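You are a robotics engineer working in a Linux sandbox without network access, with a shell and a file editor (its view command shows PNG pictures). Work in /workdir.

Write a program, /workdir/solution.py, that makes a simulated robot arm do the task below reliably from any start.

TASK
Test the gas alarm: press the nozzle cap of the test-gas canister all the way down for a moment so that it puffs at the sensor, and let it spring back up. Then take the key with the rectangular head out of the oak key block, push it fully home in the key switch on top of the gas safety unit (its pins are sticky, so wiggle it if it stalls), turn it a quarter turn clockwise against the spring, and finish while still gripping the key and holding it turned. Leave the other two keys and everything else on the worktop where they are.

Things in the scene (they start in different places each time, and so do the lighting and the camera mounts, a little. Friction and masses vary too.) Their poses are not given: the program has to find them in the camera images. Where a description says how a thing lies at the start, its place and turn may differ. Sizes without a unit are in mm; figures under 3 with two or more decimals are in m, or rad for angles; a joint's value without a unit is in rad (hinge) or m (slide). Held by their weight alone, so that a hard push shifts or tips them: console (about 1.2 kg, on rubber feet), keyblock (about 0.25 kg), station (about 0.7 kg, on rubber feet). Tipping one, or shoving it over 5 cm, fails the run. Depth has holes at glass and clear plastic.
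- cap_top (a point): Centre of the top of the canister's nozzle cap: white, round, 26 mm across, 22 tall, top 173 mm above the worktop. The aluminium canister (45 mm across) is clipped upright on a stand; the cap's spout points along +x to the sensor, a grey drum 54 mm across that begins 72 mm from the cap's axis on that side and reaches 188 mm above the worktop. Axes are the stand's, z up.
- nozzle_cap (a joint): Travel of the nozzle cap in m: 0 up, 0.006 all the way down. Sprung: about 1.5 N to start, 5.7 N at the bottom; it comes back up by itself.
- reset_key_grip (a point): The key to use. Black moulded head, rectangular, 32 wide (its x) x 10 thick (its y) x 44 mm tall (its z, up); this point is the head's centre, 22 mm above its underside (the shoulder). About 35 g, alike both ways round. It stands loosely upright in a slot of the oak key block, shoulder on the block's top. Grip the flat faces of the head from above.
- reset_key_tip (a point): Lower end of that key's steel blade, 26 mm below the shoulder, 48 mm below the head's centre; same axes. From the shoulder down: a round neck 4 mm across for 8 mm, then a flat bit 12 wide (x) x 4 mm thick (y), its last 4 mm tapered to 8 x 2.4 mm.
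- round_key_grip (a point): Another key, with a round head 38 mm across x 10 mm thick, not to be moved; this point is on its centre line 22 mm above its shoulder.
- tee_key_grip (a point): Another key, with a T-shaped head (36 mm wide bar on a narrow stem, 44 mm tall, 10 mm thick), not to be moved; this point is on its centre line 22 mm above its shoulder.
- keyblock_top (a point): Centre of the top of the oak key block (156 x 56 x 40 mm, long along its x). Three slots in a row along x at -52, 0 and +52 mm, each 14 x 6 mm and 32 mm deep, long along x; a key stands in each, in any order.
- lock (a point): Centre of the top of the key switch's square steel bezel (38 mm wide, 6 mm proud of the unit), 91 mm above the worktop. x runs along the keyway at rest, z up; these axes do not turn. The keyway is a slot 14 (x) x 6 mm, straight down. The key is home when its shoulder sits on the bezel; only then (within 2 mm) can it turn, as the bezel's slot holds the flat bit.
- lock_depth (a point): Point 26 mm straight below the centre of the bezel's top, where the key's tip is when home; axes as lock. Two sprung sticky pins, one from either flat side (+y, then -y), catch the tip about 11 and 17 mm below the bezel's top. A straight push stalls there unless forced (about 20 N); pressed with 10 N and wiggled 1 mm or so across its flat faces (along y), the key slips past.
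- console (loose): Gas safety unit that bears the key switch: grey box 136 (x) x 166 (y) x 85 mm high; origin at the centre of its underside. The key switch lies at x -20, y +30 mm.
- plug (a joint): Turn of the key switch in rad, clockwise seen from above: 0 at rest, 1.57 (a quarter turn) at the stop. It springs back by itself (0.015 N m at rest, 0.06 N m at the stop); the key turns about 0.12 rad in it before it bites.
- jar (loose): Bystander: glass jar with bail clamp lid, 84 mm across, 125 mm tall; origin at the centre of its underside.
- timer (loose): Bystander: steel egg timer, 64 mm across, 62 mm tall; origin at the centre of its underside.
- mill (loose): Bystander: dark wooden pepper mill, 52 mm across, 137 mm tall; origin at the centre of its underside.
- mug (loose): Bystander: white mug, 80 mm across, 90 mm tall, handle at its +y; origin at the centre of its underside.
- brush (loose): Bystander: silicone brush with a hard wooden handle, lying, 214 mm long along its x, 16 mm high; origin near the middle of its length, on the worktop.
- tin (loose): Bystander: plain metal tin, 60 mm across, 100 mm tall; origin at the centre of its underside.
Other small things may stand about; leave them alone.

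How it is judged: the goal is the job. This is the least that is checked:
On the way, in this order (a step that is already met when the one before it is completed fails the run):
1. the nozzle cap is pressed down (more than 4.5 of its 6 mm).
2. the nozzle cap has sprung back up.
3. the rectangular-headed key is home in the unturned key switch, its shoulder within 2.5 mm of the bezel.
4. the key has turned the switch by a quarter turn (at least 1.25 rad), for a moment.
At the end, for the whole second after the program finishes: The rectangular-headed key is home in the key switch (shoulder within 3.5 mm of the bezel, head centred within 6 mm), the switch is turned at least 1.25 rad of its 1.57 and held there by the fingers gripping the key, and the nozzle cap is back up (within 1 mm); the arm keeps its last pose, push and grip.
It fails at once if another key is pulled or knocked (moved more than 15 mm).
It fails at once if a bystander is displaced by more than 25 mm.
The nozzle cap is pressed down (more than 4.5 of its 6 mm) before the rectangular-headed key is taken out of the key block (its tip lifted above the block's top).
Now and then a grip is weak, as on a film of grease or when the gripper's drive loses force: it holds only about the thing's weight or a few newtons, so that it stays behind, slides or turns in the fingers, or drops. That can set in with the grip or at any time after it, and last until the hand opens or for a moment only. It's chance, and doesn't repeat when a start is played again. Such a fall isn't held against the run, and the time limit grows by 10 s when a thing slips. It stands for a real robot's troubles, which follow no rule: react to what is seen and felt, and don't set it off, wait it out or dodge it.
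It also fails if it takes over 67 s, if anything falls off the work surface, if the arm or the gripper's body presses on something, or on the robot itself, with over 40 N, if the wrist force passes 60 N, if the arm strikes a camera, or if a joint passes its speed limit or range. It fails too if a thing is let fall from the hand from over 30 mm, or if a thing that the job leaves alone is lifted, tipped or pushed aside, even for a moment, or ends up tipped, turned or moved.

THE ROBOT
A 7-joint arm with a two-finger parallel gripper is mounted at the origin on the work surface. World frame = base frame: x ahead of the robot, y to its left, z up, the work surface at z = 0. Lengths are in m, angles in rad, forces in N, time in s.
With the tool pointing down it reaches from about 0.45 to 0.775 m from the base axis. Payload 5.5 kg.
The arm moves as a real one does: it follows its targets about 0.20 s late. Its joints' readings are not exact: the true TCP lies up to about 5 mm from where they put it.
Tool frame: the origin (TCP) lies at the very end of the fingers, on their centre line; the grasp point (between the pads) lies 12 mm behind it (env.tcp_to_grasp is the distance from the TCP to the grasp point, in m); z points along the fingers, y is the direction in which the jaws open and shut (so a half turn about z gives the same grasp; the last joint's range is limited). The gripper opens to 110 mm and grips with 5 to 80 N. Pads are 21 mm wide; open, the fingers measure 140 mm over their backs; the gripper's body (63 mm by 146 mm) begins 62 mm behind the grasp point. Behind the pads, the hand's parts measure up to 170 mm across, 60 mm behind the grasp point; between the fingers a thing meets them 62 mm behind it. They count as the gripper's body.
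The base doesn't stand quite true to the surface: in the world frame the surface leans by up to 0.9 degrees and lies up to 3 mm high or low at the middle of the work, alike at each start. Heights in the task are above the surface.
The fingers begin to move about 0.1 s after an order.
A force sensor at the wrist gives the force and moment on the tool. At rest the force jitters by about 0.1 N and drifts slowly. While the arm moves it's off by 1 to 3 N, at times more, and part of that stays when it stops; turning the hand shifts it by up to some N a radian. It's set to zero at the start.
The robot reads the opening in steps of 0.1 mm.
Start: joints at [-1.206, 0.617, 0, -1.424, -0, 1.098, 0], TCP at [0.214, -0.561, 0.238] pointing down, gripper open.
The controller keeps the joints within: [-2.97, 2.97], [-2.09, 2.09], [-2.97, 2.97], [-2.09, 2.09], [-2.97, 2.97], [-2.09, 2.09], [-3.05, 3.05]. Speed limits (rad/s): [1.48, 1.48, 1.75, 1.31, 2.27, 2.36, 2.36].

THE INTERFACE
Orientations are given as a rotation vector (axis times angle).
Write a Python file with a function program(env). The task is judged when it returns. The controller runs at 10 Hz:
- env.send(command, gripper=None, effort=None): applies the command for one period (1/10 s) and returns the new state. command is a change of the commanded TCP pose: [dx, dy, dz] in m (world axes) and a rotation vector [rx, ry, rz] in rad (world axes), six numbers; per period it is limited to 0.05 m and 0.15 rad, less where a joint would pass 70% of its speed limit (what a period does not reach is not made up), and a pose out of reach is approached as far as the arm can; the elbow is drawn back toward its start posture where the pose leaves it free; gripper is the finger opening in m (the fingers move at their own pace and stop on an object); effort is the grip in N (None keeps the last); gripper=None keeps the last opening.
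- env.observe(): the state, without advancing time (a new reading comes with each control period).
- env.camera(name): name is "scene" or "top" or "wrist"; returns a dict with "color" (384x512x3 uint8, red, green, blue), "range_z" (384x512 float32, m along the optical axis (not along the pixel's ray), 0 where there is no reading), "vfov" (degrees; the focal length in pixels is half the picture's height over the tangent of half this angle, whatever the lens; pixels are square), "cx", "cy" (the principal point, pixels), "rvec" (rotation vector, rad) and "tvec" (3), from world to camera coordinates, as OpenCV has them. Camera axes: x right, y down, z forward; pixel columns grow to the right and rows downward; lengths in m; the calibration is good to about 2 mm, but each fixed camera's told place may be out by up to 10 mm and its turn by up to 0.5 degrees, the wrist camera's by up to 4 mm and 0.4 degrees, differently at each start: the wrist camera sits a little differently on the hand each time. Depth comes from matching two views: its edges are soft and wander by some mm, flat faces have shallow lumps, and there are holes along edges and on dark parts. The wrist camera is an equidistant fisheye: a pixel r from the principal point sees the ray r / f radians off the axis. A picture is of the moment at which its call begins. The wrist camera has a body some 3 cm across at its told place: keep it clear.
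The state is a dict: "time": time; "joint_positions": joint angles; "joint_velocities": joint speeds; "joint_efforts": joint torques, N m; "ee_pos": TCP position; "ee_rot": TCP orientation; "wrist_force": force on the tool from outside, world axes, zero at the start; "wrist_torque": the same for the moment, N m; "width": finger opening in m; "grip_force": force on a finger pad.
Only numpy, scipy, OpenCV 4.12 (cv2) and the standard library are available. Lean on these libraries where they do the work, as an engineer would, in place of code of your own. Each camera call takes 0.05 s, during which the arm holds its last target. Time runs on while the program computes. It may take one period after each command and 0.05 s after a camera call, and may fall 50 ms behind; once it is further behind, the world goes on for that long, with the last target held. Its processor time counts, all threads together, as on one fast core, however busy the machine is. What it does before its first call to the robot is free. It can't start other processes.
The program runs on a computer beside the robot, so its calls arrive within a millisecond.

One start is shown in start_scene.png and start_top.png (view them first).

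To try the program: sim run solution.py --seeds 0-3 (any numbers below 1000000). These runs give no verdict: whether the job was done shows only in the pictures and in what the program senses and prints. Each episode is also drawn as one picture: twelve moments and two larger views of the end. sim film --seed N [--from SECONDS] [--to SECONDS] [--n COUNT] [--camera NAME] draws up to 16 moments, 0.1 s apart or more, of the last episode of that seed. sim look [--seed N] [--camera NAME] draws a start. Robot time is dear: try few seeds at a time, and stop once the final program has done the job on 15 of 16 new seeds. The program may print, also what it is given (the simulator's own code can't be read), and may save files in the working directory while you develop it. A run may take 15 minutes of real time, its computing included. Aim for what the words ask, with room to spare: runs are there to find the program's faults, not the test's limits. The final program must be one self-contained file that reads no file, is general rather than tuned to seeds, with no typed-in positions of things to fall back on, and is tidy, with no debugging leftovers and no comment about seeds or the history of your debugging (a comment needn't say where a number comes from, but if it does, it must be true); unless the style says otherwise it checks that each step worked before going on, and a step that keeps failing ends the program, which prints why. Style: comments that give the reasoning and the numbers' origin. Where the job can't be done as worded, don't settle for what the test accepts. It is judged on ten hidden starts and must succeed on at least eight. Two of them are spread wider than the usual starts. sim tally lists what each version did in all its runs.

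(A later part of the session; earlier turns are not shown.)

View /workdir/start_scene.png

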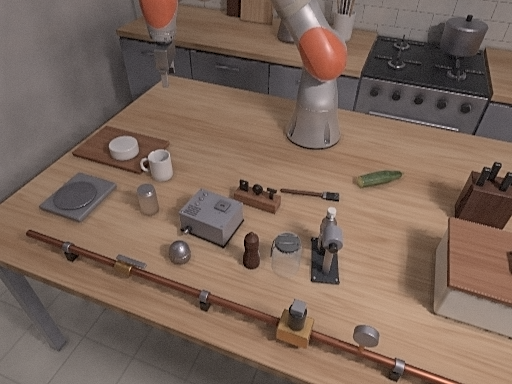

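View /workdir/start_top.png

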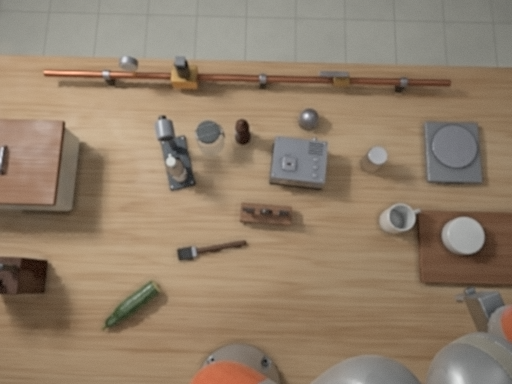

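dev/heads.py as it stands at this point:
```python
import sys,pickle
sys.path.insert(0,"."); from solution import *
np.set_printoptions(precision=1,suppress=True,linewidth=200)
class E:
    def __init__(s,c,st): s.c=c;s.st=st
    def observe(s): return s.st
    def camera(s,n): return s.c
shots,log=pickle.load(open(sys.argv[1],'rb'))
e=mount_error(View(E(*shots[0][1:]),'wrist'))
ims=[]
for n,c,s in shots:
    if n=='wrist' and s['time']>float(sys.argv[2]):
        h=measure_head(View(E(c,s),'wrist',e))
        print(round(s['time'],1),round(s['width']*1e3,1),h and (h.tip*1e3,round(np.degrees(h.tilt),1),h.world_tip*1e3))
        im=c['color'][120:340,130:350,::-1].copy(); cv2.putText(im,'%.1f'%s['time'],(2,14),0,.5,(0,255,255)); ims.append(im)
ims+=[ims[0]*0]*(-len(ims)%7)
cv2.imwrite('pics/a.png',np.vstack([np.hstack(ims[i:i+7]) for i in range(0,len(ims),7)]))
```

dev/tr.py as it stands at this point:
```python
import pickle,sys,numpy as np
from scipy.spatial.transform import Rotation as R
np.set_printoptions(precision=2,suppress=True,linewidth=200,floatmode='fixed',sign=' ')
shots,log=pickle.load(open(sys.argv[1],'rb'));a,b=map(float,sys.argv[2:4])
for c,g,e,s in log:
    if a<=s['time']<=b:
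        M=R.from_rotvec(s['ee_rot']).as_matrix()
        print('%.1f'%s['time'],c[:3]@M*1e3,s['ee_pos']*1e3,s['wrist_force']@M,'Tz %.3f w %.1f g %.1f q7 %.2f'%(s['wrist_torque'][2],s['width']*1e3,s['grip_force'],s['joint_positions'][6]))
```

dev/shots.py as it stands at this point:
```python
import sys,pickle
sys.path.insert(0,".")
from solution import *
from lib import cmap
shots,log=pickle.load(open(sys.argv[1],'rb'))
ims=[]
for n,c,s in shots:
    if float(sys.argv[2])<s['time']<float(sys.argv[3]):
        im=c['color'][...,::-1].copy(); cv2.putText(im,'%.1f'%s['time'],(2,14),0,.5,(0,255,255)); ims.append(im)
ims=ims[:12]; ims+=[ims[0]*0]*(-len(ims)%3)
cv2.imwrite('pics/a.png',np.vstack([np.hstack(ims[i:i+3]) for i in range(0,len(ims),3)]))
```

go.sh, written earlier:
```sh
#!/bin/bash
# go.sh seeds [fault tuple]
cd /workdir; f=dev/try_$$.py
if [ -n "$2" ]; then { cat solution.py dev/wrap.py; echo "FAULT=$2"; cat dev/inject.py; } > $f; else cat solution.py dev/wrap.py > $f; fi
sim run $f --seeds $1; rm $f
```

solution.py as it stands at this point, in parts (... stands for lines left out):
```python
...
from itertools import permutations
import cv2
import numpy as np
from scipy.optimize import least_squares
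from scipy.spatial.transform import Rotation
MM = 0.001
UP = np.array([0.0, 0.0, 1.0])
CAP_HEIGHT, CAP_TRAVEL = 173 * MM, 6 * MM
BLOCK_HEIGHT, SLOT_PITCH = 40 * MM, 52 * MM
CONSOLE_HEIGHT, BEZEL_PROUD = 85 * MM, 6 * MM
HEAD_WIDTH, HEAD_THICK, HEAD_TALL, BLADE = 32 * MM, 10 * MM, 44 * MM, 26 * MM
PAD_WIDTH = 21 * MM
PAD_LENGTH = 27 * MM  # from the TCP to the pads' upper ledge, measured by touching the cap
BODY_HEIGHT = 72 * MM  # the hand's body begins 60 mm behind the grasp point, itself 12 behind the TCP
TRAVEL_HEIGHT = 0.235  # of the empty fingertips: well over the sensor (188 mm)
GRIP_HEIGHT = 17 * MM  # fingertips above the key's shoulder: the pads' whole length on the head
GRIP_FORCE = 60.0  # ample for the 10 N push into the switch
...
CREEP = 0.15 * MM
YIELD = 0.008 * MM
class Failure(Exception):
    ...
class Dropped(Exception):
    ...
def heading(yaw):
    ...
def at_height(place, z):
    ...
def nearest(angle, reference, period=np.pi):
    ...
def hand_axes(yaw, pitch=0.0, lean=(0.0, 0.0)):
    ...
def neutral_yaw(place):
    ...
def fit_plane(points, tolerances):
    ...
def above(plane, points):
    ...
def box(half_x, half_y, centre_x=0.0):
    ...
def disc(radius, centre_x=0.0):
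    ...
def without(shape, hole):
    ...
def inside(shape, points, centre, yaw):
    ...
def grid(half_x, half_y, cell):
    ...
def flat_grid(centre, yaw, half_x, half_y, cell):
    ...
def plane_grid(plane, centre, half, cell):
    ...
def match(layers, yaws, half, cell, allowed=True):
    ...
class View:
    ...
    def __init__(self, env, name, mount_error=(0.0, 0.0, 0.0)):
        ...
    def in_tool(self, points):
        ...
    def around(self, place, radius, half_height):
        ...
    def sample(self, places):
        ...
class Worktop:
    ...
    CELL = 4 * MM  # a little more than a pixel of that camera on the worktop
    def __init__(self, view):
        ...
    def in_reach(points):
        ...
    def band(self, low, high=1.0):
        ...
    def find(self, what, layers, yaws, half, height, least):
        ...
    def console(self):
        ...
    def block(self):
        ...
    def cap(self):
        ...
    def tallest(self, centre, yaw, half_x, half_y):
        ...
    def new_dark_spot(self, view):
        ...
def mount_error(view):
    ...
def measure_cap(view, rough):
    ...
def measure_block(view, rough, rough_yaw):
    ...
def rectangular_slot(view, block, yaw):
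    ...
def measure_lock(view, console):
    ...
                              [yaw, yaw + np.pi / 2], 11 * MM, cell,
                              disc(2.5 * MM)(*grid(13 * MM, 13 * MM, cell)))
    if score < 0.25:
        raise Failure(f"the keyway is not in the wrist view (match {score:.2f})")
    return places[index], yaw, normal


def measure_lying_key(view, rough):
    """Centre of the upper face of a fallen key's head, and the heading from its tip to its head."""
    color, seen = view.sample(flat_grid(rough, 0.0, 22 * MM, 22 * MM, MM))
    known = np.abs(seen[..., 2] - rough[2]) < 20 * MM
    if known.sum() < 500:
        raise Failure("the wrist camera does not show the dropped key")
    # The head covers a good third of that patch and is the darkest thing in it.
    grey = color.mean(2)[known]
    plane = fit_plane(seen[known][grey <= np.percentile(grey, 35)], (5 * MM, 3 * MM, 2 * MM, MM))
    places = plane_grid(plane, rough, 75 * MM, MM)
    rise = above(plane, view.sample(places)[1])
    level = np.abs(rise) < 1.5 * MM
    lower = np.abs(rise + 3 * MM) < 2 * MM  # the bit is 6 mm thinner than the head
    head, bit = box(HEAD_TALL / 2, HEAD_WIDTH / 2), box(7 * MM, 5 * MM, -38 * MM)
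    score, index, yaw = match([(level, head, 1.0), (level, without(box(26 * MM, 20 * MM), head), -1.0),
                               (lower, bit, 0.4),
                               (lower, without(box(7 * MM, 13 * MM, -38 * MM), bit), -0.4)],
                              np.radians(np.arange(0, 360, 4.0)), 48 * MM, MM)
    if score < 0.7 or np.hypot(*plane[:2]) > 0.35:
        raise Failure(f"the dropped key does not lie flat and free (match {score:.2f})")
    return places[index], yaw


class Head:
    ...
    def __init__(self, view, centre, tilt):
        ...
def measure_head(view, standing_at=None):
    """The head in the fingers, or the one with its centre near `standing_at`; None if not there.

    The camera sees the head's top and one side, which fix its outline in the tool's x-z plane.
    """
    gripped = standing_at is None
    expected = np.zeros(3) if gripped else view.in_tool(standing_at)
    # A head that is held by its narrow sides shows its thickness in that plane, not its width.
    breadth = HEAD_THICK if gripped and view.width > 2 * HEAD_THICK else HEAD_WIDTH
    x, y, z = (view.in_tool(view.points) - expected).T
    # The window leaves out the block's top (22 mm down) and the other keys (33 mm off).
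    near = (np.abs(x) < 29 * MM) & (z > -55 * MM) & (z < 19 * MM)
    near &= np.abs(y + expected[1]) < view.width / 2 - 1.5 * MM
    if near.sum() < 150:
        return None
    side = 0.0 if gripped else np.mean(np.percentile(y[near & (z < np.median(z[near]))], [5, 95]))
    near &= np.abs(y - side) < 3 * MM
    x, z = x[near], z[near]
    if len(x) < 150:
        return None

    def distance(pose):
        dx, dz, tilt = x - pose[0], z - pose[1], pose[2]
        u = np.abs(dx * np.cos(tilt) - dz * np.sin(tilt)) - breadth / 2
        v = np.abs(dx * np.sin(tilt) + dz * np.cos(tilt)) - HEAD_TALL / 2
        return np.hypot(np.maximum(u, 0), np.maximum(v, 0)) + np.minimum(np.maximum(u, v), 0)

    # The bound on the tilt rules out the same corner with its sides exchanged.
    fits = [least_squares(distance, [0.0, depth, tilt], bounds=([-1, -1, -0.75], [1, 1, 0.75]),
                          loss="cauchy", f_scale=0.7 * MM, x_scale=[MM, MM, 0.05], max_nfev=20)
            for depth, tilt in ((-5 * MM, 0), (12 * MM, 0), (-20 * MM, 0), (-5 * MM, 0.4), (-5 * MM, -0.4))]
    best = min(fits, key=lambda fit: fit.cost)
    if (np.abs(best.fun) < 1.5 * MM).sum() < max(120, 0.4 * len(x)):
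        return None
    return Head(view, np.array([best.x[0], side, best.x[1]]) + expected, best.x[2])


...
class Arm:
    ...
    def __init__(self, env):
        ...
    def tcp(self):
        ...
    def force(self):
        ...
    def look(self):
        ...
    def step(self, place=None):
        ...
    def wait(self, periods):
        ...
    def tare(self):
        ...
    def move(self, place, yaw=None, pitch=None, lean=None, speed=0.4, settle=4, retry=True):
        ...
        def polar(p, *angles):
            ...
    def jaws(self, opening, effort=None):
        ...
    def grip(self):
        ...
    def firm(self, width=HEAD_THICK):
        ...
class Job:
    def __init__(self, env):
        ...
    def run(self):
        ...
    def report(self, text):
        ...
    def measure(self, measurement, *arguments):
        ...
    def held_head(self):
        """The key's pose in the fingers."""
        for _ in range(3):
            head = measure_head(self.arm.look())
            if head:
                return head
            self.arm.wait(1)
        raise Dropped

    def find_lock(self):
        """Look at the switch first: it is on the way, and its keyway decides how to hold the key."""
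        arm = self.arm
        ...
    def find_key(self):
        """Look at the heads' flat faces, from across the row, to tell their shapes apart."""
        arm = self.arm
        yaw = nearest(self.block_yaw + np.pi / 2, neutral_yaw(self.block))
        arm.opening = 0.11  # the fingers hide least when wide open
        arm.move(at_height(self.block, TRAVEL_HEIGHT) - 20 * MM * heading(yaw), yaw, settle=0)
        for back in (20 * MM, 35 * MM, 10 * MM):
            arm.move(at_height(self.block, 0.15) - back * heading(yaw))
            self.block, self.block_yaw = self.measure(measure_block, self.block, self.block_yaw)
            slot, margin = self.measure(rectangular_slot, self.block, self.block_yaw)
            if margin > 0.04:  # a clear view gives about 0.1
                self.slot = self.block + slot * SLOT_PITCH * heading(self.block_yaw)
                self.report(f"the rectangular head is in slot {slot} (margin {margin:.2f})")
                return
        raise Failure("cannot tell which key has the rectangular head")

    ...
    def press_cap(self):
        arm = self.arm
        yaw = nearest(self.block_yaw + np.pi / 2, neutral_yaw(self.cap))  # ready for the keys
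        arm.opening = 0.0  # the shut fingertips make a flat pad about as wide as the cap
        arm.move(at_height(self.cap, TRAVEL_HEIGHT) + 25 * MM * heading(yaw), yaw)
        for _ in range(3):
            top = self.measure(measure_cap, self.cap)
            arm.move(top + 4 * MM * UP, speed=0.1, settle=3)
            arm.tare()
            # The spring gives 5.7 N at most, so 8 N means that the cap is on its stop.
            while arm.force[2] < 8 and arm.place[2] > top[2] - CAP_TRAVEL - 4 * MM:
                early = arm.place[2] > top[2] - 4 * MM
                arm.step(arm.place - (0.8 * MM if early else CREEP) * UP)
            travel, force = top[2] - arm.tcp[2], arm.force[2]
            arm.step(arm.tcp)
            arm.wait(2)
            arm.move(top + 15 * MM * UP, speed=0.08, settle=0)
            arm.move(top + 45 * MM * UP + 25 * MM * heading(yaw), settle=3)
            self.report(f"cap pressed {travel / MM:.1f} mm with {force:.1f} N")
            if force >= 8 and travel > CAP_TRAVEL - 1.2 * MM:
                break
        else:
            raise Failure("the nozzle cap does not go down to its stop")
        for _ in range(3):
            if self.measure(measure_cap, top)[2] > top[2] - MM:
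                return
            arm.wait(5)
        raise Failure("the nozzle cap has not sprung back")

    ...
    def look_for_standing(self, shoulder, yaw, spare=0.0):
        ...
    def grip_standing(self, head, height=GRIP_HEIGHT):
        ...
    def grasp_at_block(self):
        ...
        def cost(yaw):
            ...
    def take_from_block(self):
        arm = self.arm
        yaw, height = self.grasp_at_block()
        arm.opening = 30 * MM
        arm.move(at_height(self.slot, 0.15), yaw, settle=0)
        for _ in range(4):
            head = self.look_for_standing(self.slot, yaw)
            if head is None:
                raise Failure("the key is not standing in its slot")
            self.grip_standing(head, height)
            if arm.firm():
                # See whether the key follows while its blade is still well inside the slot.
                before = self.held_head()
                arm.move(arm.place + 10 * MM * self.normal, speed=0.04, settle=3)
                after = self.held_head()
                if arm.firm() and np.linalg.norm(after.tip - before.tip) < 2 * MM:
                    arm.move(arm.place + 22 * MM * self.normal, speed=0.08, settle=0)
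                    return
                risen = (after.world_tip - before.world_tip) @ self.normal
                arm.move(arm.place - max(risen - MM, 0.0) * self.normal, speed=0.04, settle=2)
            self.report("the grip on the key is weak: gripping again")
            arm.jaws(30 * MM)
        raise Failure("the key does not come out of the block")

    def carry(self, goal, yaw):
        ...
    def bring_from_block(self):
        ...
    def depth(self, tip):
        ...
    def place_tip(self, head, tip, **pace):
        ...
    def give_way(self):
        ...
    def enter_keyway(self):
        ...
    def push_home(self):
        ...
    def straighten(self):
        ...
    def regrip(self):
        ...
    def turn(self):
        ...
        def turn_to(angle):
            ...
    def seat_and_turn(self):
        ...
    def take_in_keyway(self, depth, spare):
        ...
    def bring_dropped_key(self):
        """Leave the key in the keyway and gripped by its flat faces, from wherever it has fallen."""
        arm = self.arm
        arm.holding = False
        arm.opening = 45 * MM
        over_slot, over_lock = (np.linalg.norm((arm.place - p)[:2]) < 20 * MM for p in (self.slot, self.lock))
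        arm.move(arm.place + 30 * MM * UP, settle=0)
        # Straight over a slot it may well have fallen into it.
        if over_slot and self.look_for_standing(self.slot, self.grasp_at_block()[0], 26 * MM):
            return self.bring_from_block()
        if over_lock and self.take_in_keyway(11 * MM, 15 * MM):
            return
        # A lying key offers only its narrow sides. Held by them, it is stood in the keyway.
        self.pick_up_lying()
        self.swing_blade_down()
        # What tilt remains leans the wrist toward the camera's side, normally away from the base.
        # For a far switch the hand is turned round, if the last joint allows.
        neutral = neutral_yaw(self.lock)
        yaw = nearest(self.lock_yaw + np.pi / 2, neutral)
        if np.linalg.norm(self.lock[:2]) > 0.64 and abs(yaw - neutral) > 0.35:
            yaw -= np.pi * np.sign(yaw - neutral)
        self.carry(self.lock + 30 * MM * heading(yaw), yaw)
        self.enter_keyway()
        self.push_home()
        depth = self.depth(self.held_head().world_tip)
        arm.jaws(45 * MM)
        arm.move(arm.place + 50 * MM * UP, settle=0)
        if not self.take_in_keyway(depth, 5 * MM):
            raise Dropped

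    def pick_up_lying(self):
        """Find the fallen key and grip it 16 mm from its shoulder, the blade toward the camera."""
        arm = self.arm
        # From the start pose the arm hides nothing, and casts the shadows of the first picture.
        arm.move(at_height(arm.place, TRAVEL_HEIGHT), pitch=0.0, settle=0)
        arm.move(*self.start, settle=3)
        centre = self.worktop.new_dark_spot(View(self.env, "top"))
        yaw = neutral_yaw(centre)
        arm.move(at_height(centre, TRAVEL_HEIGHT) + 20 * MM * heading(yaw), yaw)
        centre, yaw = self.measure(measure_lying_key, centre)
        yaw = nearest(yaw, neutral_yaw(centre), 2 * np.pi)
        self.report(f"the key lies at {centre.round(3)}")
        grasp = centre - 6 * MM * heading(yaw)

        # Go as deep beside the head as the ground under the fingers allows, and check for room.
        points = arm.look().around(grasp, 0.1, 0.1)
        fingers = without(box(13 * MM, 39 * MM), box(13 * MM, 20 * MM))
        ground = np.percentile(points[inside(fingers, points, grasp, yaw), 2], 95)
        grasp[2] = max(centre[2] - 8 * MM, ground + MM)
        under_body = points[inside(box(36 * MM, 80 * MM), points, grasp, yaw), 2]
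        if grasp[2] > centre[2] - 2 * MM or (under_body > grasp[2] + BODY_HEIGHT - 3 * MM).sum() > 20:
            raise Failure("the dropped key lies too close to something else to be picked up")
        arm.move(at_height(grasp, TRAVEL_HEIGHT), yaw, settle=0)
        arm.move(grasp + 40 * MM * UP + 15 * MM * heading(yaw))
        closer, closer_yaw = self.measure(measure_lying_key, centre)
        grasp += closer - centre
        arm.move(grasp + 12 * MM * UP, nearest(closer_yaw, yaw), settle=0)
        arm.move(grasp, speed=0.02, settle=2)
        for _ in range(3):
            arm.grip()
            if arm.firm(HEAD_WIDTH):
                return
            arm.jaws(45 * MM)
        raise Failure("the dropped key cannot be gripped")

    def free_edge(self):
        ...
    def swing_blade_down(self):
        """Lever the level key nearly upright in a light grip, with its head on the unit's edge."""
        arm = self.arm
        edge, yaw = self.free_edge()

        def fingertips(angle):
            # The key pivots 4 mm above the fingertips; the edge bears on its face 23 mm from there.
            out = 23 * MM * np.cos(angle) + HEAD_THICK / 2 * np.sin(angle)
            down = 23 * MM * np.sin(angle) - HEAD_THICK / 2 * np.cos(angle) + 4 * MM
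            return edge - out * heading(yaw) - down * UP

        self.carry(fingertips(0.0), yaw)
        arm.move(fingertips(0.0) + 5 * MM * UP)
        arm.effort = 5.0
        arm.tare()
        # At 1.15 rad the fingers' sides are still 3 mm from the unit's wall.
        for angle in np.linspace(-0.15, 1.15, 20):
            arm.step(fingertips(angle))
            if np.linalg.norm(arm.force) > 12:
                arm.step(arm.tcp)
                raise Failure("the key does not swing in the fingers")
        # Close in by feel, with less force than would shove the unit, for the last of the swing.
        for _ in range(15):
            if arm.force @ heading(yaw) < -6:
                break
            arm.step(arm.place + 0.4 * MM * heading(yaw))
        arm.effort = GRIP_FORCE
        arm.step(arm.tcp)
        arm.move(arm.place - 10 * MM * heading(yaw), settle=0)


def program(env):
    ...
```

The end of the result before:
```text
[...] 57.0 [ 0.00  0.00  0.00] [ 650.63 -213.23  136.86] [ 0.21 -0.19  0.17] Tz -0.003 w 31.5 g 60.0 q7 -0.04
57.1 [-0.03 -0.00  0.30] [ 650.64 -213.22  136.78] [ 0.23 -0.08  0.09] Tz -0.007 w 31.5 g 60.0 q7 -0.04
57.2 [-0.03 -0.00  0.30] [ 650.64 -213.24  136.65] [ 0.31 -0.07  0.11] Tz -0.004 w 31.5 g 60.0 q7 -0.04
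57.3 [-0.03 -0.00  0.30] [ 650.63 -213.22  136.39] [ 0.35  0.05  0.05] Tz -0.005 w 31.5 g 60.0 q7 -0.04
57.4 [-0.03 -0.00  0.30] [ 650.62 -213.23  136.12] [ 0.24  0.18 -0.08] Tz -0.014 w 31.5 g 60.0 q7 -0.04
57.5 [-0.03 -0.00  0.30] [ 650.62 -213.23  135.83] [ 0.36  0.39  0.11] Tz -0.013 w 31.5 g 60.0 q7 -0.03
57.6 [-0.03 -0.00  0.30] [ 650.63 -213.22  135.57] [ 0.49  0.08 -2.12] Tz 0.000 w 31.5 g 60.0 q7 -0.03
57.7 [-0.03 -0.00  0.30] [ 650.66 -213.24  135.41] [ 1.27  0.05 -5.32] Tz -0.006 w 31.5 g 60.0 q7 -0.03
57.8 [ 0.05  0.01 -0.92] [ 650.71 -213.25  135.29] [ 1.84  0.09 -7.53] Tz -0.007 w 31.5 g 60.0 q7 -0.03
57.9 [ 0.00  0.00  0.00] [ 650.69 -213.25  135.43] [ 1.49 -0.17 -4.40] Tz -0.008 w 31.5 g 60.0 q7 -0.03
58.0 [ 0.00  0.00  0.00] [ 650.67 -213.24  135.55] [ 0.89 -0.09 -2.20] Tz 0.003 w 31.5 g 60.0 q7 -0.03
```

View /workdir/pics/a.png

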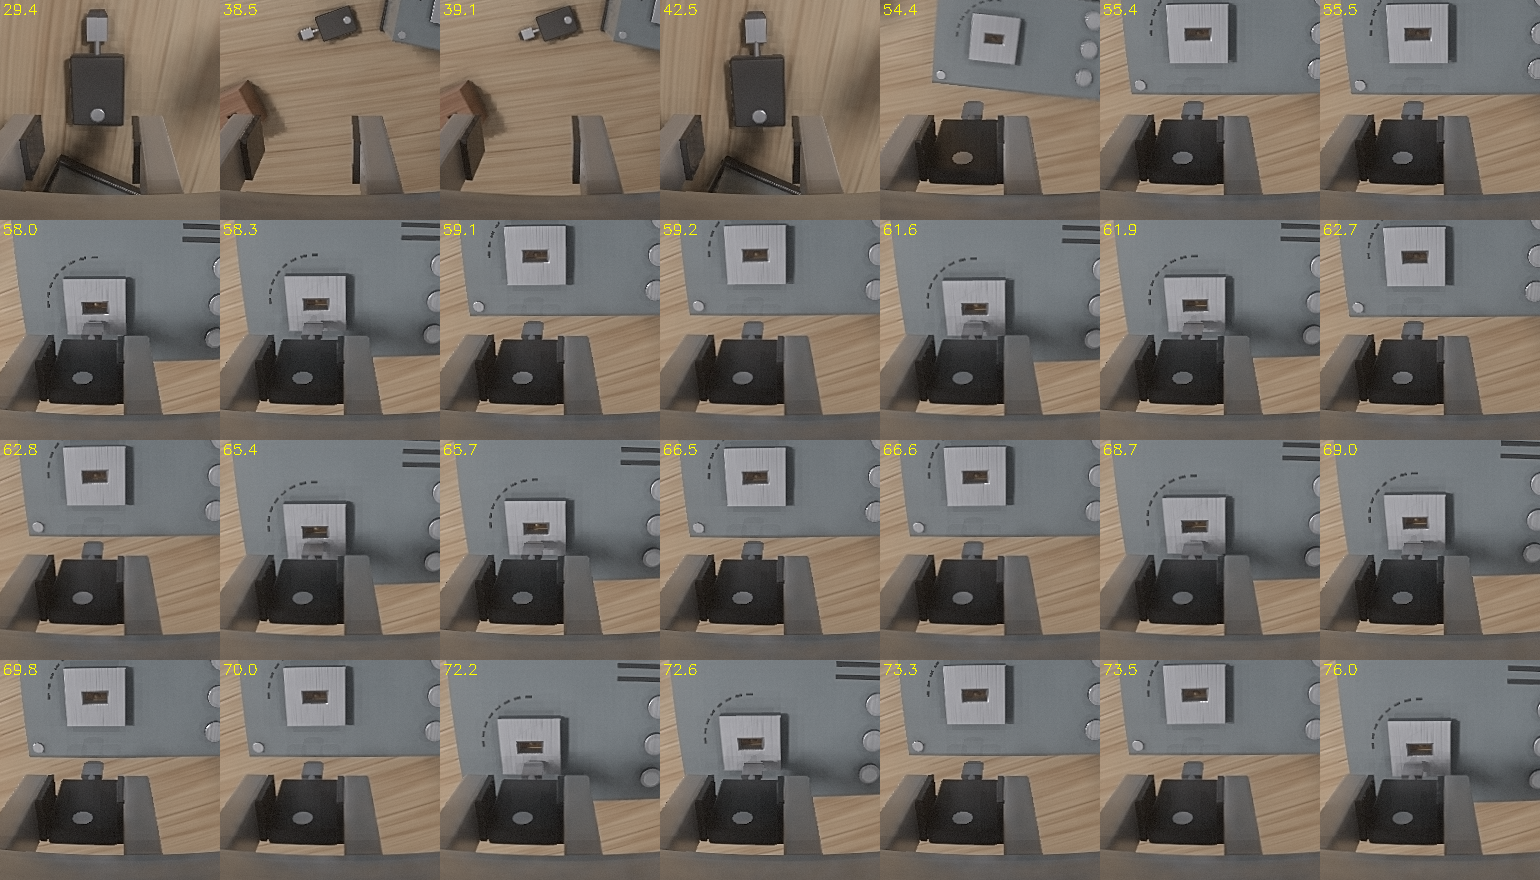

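```bash
cd /workdir; python3 - <<'E'
s=open('solution.py').read()
def rep(a,b):
    global s
    assert s.count(a)==1,a
    s=s.replace(a,b)
rep('''        dx, dz, tilt = x - pose[0], z - pose[1], pose[2]
        u = np.abs(dx * np.cos(tilt) - dz * np.sin(tilt)) - breadth / 2
        v = np.abs(dx * np.sin(tilt) + dz * np.cos(tilt)) - HEAD_TALL / 2
        return np.hypot(np.maximum(u, 0), np.maximum(v, 0)) + np.minimum(np.maximum(u, v), 0)
''','''        """Of each point from the nearer of the two faces that look toward the camera."""
        dx, dz, tilt = x - pose[0], z - pose[1], pose[2]
        u, v = dx * np.cos(tilt) - dz * np.sin(tilt), dx * np.sin(tilt) + dz * np.cos(tilt)
        from_side = np.hypot(u + breadth / 2, np.maximum(np.abs(v) - HEAD_TALL / 2, 0))
        from_top = np.hypot(v + HEAD_TALL / 2, np.maximum(np.abs(u) - breadth / 2, 0))
        return np.minimum(from_side, from_top)
''')
rep("(np.abs(best.fun) < 1.5 * MM)","(best.fun < 1.5 * MM)")
rep("    # The bound on the tilt rules out the same corner with its sides exchanged.\n","    # The starts cover a key that sits as gripped, has slid down or up, or has turned either way.\n")
rep('''        # What tilt remains leans the wrist toward the camera's side, normally away from the base.
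        # For a far switch the hand is turned round, if the last joint allows.
        neutral = neutral_yaw(self.lock)
        yaw = nearest(self.lock_yaw + np.pi / 2, neutral)
        if np.linalg.norm(self.lock[:2]) > 0.64 and abs(yaw - neutral) > 0.35:
            yaw -= np.pi * np.sign(yaw - neutral)
''','''        yaw = nearest(self.lock_yaw + np.pi / 2, neutral_yaw(self.lock))
''')
rep('''        # Close in by feel, with less force than would shove the unit, for the last of the swing.
        for _ in range(15):
            if arm.force @ heading(yaw) < -6:
                break
            arm.step(arm.place + 0.4 * MM * heading(yaw))
''','''        # Close in on the wall by feel for the last of the swing; the key gives way at about 5 N.
        for _ in range(10):
            if arm.force @ heading(yaw) < -7.5:
                break
            arm.step(arm.place + 0.5 * MM * heading(yaw))
''')
rep('''        arm.move(grasp, speed=0.02, settle=2)
        for _ in range(3):
            arm.grip()
            if arm.firm(HEAD_WIDTH):
                return
            arm.jaws(45 * MM)
''','''        for _ in range(3):
            arm.move(grasp, speed=0.025, settle=2)
            arm.jaws(0.0, GRIP_FORCE)
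            arm.move(grasp + 10 * MM * UP, speed=0.05, settle=3)
            if arm.firm(HEAD_WIDTH):
                arm.holding = True
                return
            self.report("the grip on the key is weak: gripping again")
            arm.jaws(45 * MM)
''')
rep("def measure_lying_key(view, rough):","def measure_lying_key(view, rough, yaws):")
rep('''                              np.radians(np.arange(0, 360, 4.0)), 48 * MM, MM)''','''                              yaws, 48 * MM, MM)''')
rep("centre, yaw = self.measure(measure_lying_key, centre)","centre, yaw = self.measure(measure_lying_key, centre, np.radians(range(0, 360, 8)))")
rep("closer, closer_yaw = self.measure(measure_lying_key, centre)","closer, yaw = self.measure(measure_lying_key, centre, yaw + np.radians(range(-8, 9, 2)))")
rep("nearest(closer_yaw, yaw), settle=0)","yaw, settle=0)")
open('solution.py','w').write(s)
s=open('dev/inject.py').read()
s=s.replace("                g=gap\n","                if gap is None: e=5.0\n                else: g=gap\n")
open('dev/inject.py','w').write(s)
E
python3 dev/heads.py data/run_5257596955.pkl 54 | head -5; python3 dev/heads.py data/run_5222282250.pkl 15; python3 dev/heads.py data/run_5127393374.pkl 30
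dev/go.sh 15 "('carry',11,2,0.016)" & dev/go.sh 20 "('enter_keyway',1,22,0.016)" & dev/go.sh 21 "('carry',10,-1,None)" & dev/go.sh 22 "('carry',0,7,0.016)"; wait
```

```text
54.4 31.5 (array([ 2.2,  0. , 44.5]), np.float64(-5.6), array([ 626.1, -199.5,  155.5]))
55.4 31.5 (array([ 2.4,  0. , 44.5]), np.float64(-5.4), array([ 614.3, -200.1,  105. ]))
55.5 31.5 (array([ 2.3,  0. , 44.5]), np.float64(-5.6), array([ 614.4, -200.1,  104.7]))
58.0 31.5 (array([ 2.4,  0. , 44.6]), np.float64(-5.6), array([ 643. , -211. ,   91.6]))
58.3 31.5 (array([ 2.3,  0. , 44.5]), np.float64(-5.5), array([ 643.2, -211. ,   97.5]))
15.4 30.0 None
17.1 9.7 (array([-0.5,  0. , 42.8]), np.float64(-0.4), array([581.9, 110.2,  15.6]))
17.9 10.0 (array([-0.4,  0. , 52.5]), np.float64(-0.5), array([581.8, 110.1,  15.6]))
19.6 30.0 None
21.2 9.7 (array([-0.7,  0. , 42.9]), np.float64(-0.5), array([581.9, 110.1,  15.7]))
22.1 10.0 (array([-0.4,  0. , 42.8]), np.float64(-0.2), array([582. , 109.9,  25.4]))
24.0 30.0 None
25.7 9.7 (array([-1.1,  0. , 42.9]), np.float64(-0.7), array([582.3, 110.3,  15.7]))
26.5 9.7 (array([-0.3,  0. , 42.9]), np.float64(-0.1), array([582.1, 109.7,  25.5]))
29.2 9.7 (array([-0.4,  0. , 42.9]), np.float64(-0.1), array([ 508.2, -246. ,  157.1]))
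30.1 9.4 (array([-0.6,  0. , 62.8]), np.float64(-0.3), array([ 491.4, -273.7,   86. ]))
30.3 9.4 (array([-0.8,  0. , 62.8]), np.float64(-0.4), array([ 491.6, -273.6,   85.8]))
34.4 9.4 (array([-0.9,  0. , 62.8]), np.float64(-0.5), array([ 501.1, -244.2,   83.7]))
34.5 9.4 (array([-0.4,  0. , 62.8]), np.float64(-0.0), array([ 500.9, -244.6,   83.6]))
39.3 9.4 (array([-0.8,  0. , 62.8]), np.float64(-0.4), array([ 501.1, -244.5,   66.3]))
43.0 9.4 (array([-1.2,  0. , 62.7]), np.float64(-0.6), array([ 501.9, -244.9,   66.7]))
40.1 31.6 (array([-21.1,   0. ,  33.8]), np.float64(-30.2), array([ 649.2, -203.8,  165.8]))
42.0 31.6 (array([-21.1,   0. ,  33.7]), np.float64(-30.3), array([ 624.4, -203.2,  105.3]))
42.1 31.6 (array([-21.2,   0. ,  33.6]), np.float64(-30.5), array([ 624.5, -203.2,  105.3]))
seed 20: ran (29.01 s, 1.56 s of it while the program computed)
  peaks (forces smoothed over 0.04 s; joint_speed as a share of its limit): {'wrist_N': 12.5, 'joint_speed': 0.47}
  printed:
     10.4 s  cap pressed 6.0 mm with 9.9 N
     12.9 s  the rectangular head is in slot 0 (margin 0.13)
    FAULT 20.8583
     22.3 s  the key has left the fingers
     27.3 s  the key lies at [ 0.383 -0.31   0.011]
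    Stopped: the dropped key lies too close to something else to be picked up.
    data/run_5340919483.pkl
seed 20 drawn, picture: /workdir/pics/film_34_20.png
1 run
seed 21: ran (36.36 s, 1.26 s of it while the program computed)
  peaks (forces smoothed over 0.04 s; joint_speed as a share of its limit): {'wrist_N': 12.69, 'joint_speed': 0.48}
  printed:
     10.3 s  cap pressed 6.4 mm with 10.6 N
     12.5 s  the rectangular head is in slot 1 (margin 0.09)
    FAULT 19.0917
     25.7 s  key 8.3 mm into the switch
     25.7 s  the key has slipped or stuck: gripping again
     31.2 s  key 25.7 mm into the switch
     35.1 s  key turned to the stop (1.82 rad at the hand), held with 0.19 N m
    data/run_5349663683.pkl
seed 21 drawn, picture: /workdir/pics/film_33_21.png
1 run
seed 22: ran (42.64 s, 1.24 s of it while the program computed)
  peaks (forces smoothed over 0.04 s; joint_speed as a share of its limit): {'wrist_N': 12.39, 'joint_speed': 0.49}
  printed:
     10.2 s  cap pressed 5.9 mm with 10.1 N
     12.4 s  the rectangular head is in slot -1 (margin 0.12)
    FAULT 18.0833
     19.0 s  the key has left the fingers
     37.3 s  key 25.9 mm into the switch
     41.3 s  key turned to the stop (1.84 rad at the hand), held with 0.18 N m
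    data/run_5351953512.pkl
seed 22 drawn, picture: /workdir/pics/film_36_22.png
1 run
seed 15: ran (66.24 s, 1.44 s of it while the program computed)
  peaks (forces smoothed over 0.04 s; joint_speed as a share of its limit): {'wrist_N': 11.08, 'joint_speed': 0.56}
  printed:
     10.7 s  cap pressed 6.0 mm with 8.9 N
     12.7 s  the rectangular head is in slot 1 (margin 0.13)
    FAULT 19.5333
     19.9 s  the key has left the fingers
     25.4 s  the key lies at [ 0.643 -0.101  0.01 ]
     31.2 s  the grip on the key is weak: gripping again
     58.6 s  key 26.4 mm into the switch
     58.6 s  the key has slipped or stuck: gripping again
     60.9 s  key 26.5 mm into the switch
     64.9 s  key turned to the stop (1.84 rad at the hand), held with 0.16 N m
    data/run_5381390315.pkl
seed 15 drawn, picture: /workdir/pics/film_35_15.png
1 run
```

```bash
cd /workdir; python3 dev/heads.py data/run_5381390315.pkl 40; python3 dev/tr.py data/run_5381390315.pkl 56.5 58.7;  python3 dev/heads.py data/run_5349663683.pkl 24; python3 dev/shots.py data/run_5340919483.pkl 20 99
```

View /workdir/pics/a.png

View /workdir/pics/film_35_15.png

```text
42.6 31.6 (array([-14. ,   0. ,  34.8]), np.float64(-20.8), array([ 642.2, -202.7,  164.9]))
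44.1 31.6 (array([-14. ,   0. ,  34.7]), np.float64(-20.9), array([ 624.4, -203.4,  105.3]))
44.3 31.6 (array([-14.4,   0. ,  34.8]), np.float64(-21.1), array([ 624.7, -203.5,  105. ]))
48.2 31.6 (array([-14.2,   0. ,  34.8]), np.float64(-20.9), array([ 654.9, -212.7,   83.7]))
48.3 31.6 (array([-14.2,   0. ,  34.8]), np.float64(-21.0), array([ 654.9, -212.7,   83.5]))
53.4 31.6 (array([-14.8,   0. ,  34.6]), np.float64(-21.6), array([ 654.8, -212.8,   65.7]))
56.3 35.0 None
58.3 10.0 (array([-0.2,  0. , 42.9]), np.float64(0.8), array([ 657.5, -214.6,   65.4]))
58.4 10.0 (array([-0.3,  0. , 42.9]), np.float64(0.6), array([ 657.6, -214.5,   65.4]))
58.6 10.0 (array([-0.2,  0. , 42.9]), np.float64(0.7), array([ 657.6, -214.6,   65.4]))
58.7 10.0 (array([-0.4,  0. , 42.9]), np.float64(0.5), array([ 657.6, -214.4,   65.4]))
60.1 9.7 (array([ 0.5,  0. , 42.9]), np.float64(0.5), array([ 657.5, -214.5,   65.4]))
60.2 9.7 (array([ 0.3,  0. , 42.9]), np.float64(0.4), array([ 657.6, -214.3,   65.4]))
60.9 9.7 (array([ 0.4,  0. , 42.8]), np.float64(0.5), array([ 657.6, -214.4,   65.3]))
64.8 9.7 (array([ 0.3,  0. , 42.9]), np.float64(0.3), array([ 654.6, -214.6,   65.6]))
56.5 [ 0.57 -1.80 -0.03] [ 655.94 -213.29  148.65] [ 0.06  0.36 -0.44] Tz -0.006 w 35.0 g 0.0 q7 -1.52
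56.6 [-0.01 -0.03  1.68] [ 657.09 -214.06  148.58] [ 0.39  0.38 -0.75] Tz -0.017 w 35.0 g 0.0 q7 -1.52
56.7 [-0.01 -0.06  3.36] [ 657.90 -214.56  147.80] [-0.02  0.34 -0.98] Tz -0.002 w 35.0 g 0.0 q7 -1.52
56.8 [-0.02 -0.09  5.04] [ 658.21 -214.77  145.73] [ 0.15  0.05 -0.74] Tz -0.012 w 35.0 g 0.0 q7 -1.53
56.9 [-0.02 -0.12  6.71] [ 658.34 -214.82  142.13] [ 0.40 -0.44  0.01] Tz 0.003 w 35.0 g 0.0 q7 -1.53
57.0 [-0.02 -0.12  6.71] [ 658.40 -214.85  136.97] [ 0.22  0.00 -0.68] Tz -0.017 w 35.0 g 0.0 q7 -1.53
57.1 [-0.02 -0.12  6.71] [ 658.39 -214.86  130.85] [ 0.39  0.44 -0.34] Tz -0.009 w 35.0 g 0.0 q7 -1.54
57.2 [-0.02 -0.09  5.04] [ 658.39 -214.86  124.41] [ 0.47  0.75 -0.79] Tz -0.012 w 35.0 g 0.0 q7 -1.54
57.3 [-0.01 -0.06  3.36] [ 658.36 -214.86  118.53] [-0.12 -0.25  0.03] Tz -0.007 w 35.0 g 0.0 q7 -1.54
57.4 [-0.01 -0.03  1.68] [ 658.34 -214.85  113.92] [-0.09  0.52  0.15] Tz -0.013 w 35.0 g 0.0 q7 -1.54
57.5 [ 0.00  0.00  0.00] [ 658.32 -214.85  110.81] [ 0.42  0.14  0.08] Tz -0.022 w 35.0 g 0.0 q7 -1.54
57.6 [ 0.00  0.00  0.00] [ 658.32 -214.86  109.28] [ 0.31 -0.01 -0.24] Tz 0.002 w 35.0 g 0.0 q7 -1.55
57.7 [ 0.00  0.00  0.00] [ 658.34 -214.86  108.68] [ 0.45  0.14 -0.28] Tz -0.009 w 35.0 g 0.0 q7 -1.55
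57.8 [ 0.00  0.00  0.00] [ 658.35 -214.88  108.47] [ 0.34  0.17 -0.34] Tz -0.012 w 35.0 g 0.0 q7 -1.55
57.9 [ 0.00  0.00  0.00] [ 658.33 -214.87  108.39] [-0.18  2.31 -4.98] Tz -0.004 w 10.7 g 43.8 q7 -1.55
58.0 [ 0.00  0.00  0.00] [ 658.35 -214.87  108.35] [ 0.46  0.22  0.18] Tz -0.006 w 9.7 g 59.8 q7 -1.56
58.1 [ 0.00  0.00  0.00] [ 658.26 -214.84  108.31] [ 0.55  0.88 -0.01] Tz -0.010 w 10.0 g 19.0 q7 -1.56
58.2 [ 0.00  0.00  0.00] [ 658.27 -214.86  108.31] [ 0.58  0.81  0.05] Tz -0.012 w 10.0 g 2.9 q7 -1.56
58.3 [ 0.00  0.00  0.00] [ 658.27 -214.86  108.31] [ 0.58  0.85 -0.06] Tz -0.008 w 10.0 g 2.8 q7 -1.56
58.5 [-0.00 -0.00  0.05] [ 658.27 -214.85  108.30] [ 0.64  0.84 -0.07] Tz -0.008 w 10.0 g 2.8 q7 -1.56
58.6 [ 0.00  0.00  0.00] [ 658.27 -214.86  108.29] [ 0.60  0.90 -0.27] Tz -0.012 w 10.0 g 2.8 q7 -1.56
25.4 10.0 (array([-0.5,  0. , 43. ]), np.float64(-0.3), array([ 492.6, -263.7,   83.8]))
25.4 10.0 (array([-0.4,  0. , 43. ]), np.float64(-0.1), array([ 492.6, -263.8,   83.7]))
25.7 10.0 (array([-0.4,  0. , 42.9]), np.float64(-0.2), array([ 492.6, -263.8,   83.7]))
25.7 10.0 (array([-0.3,  0. , 42.9]), np.float64(-0.0), array([ 492.6, -263.9,   83.8]))
27.2 9.7 (array([ 0.1,  0. , 43.9]), np.float64(0.6), array([ 492.7, -263.9,   80.3]))
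27.2 9.7 (array([-0.1,  0. , 43.9]), np.float64(0.4), array([ 492.7, -263.7,   80.3]))
31.2 9.7 (array([-0.2,  0. , 43.9]), np.float64(0.3), array([ 492.6, -263.7,   66.4]))
34.9 9.7 (array([-0.1,  0. , 43.9]), np.float64(0.3), array([ 492.9, -263.9,   66.5]))
```

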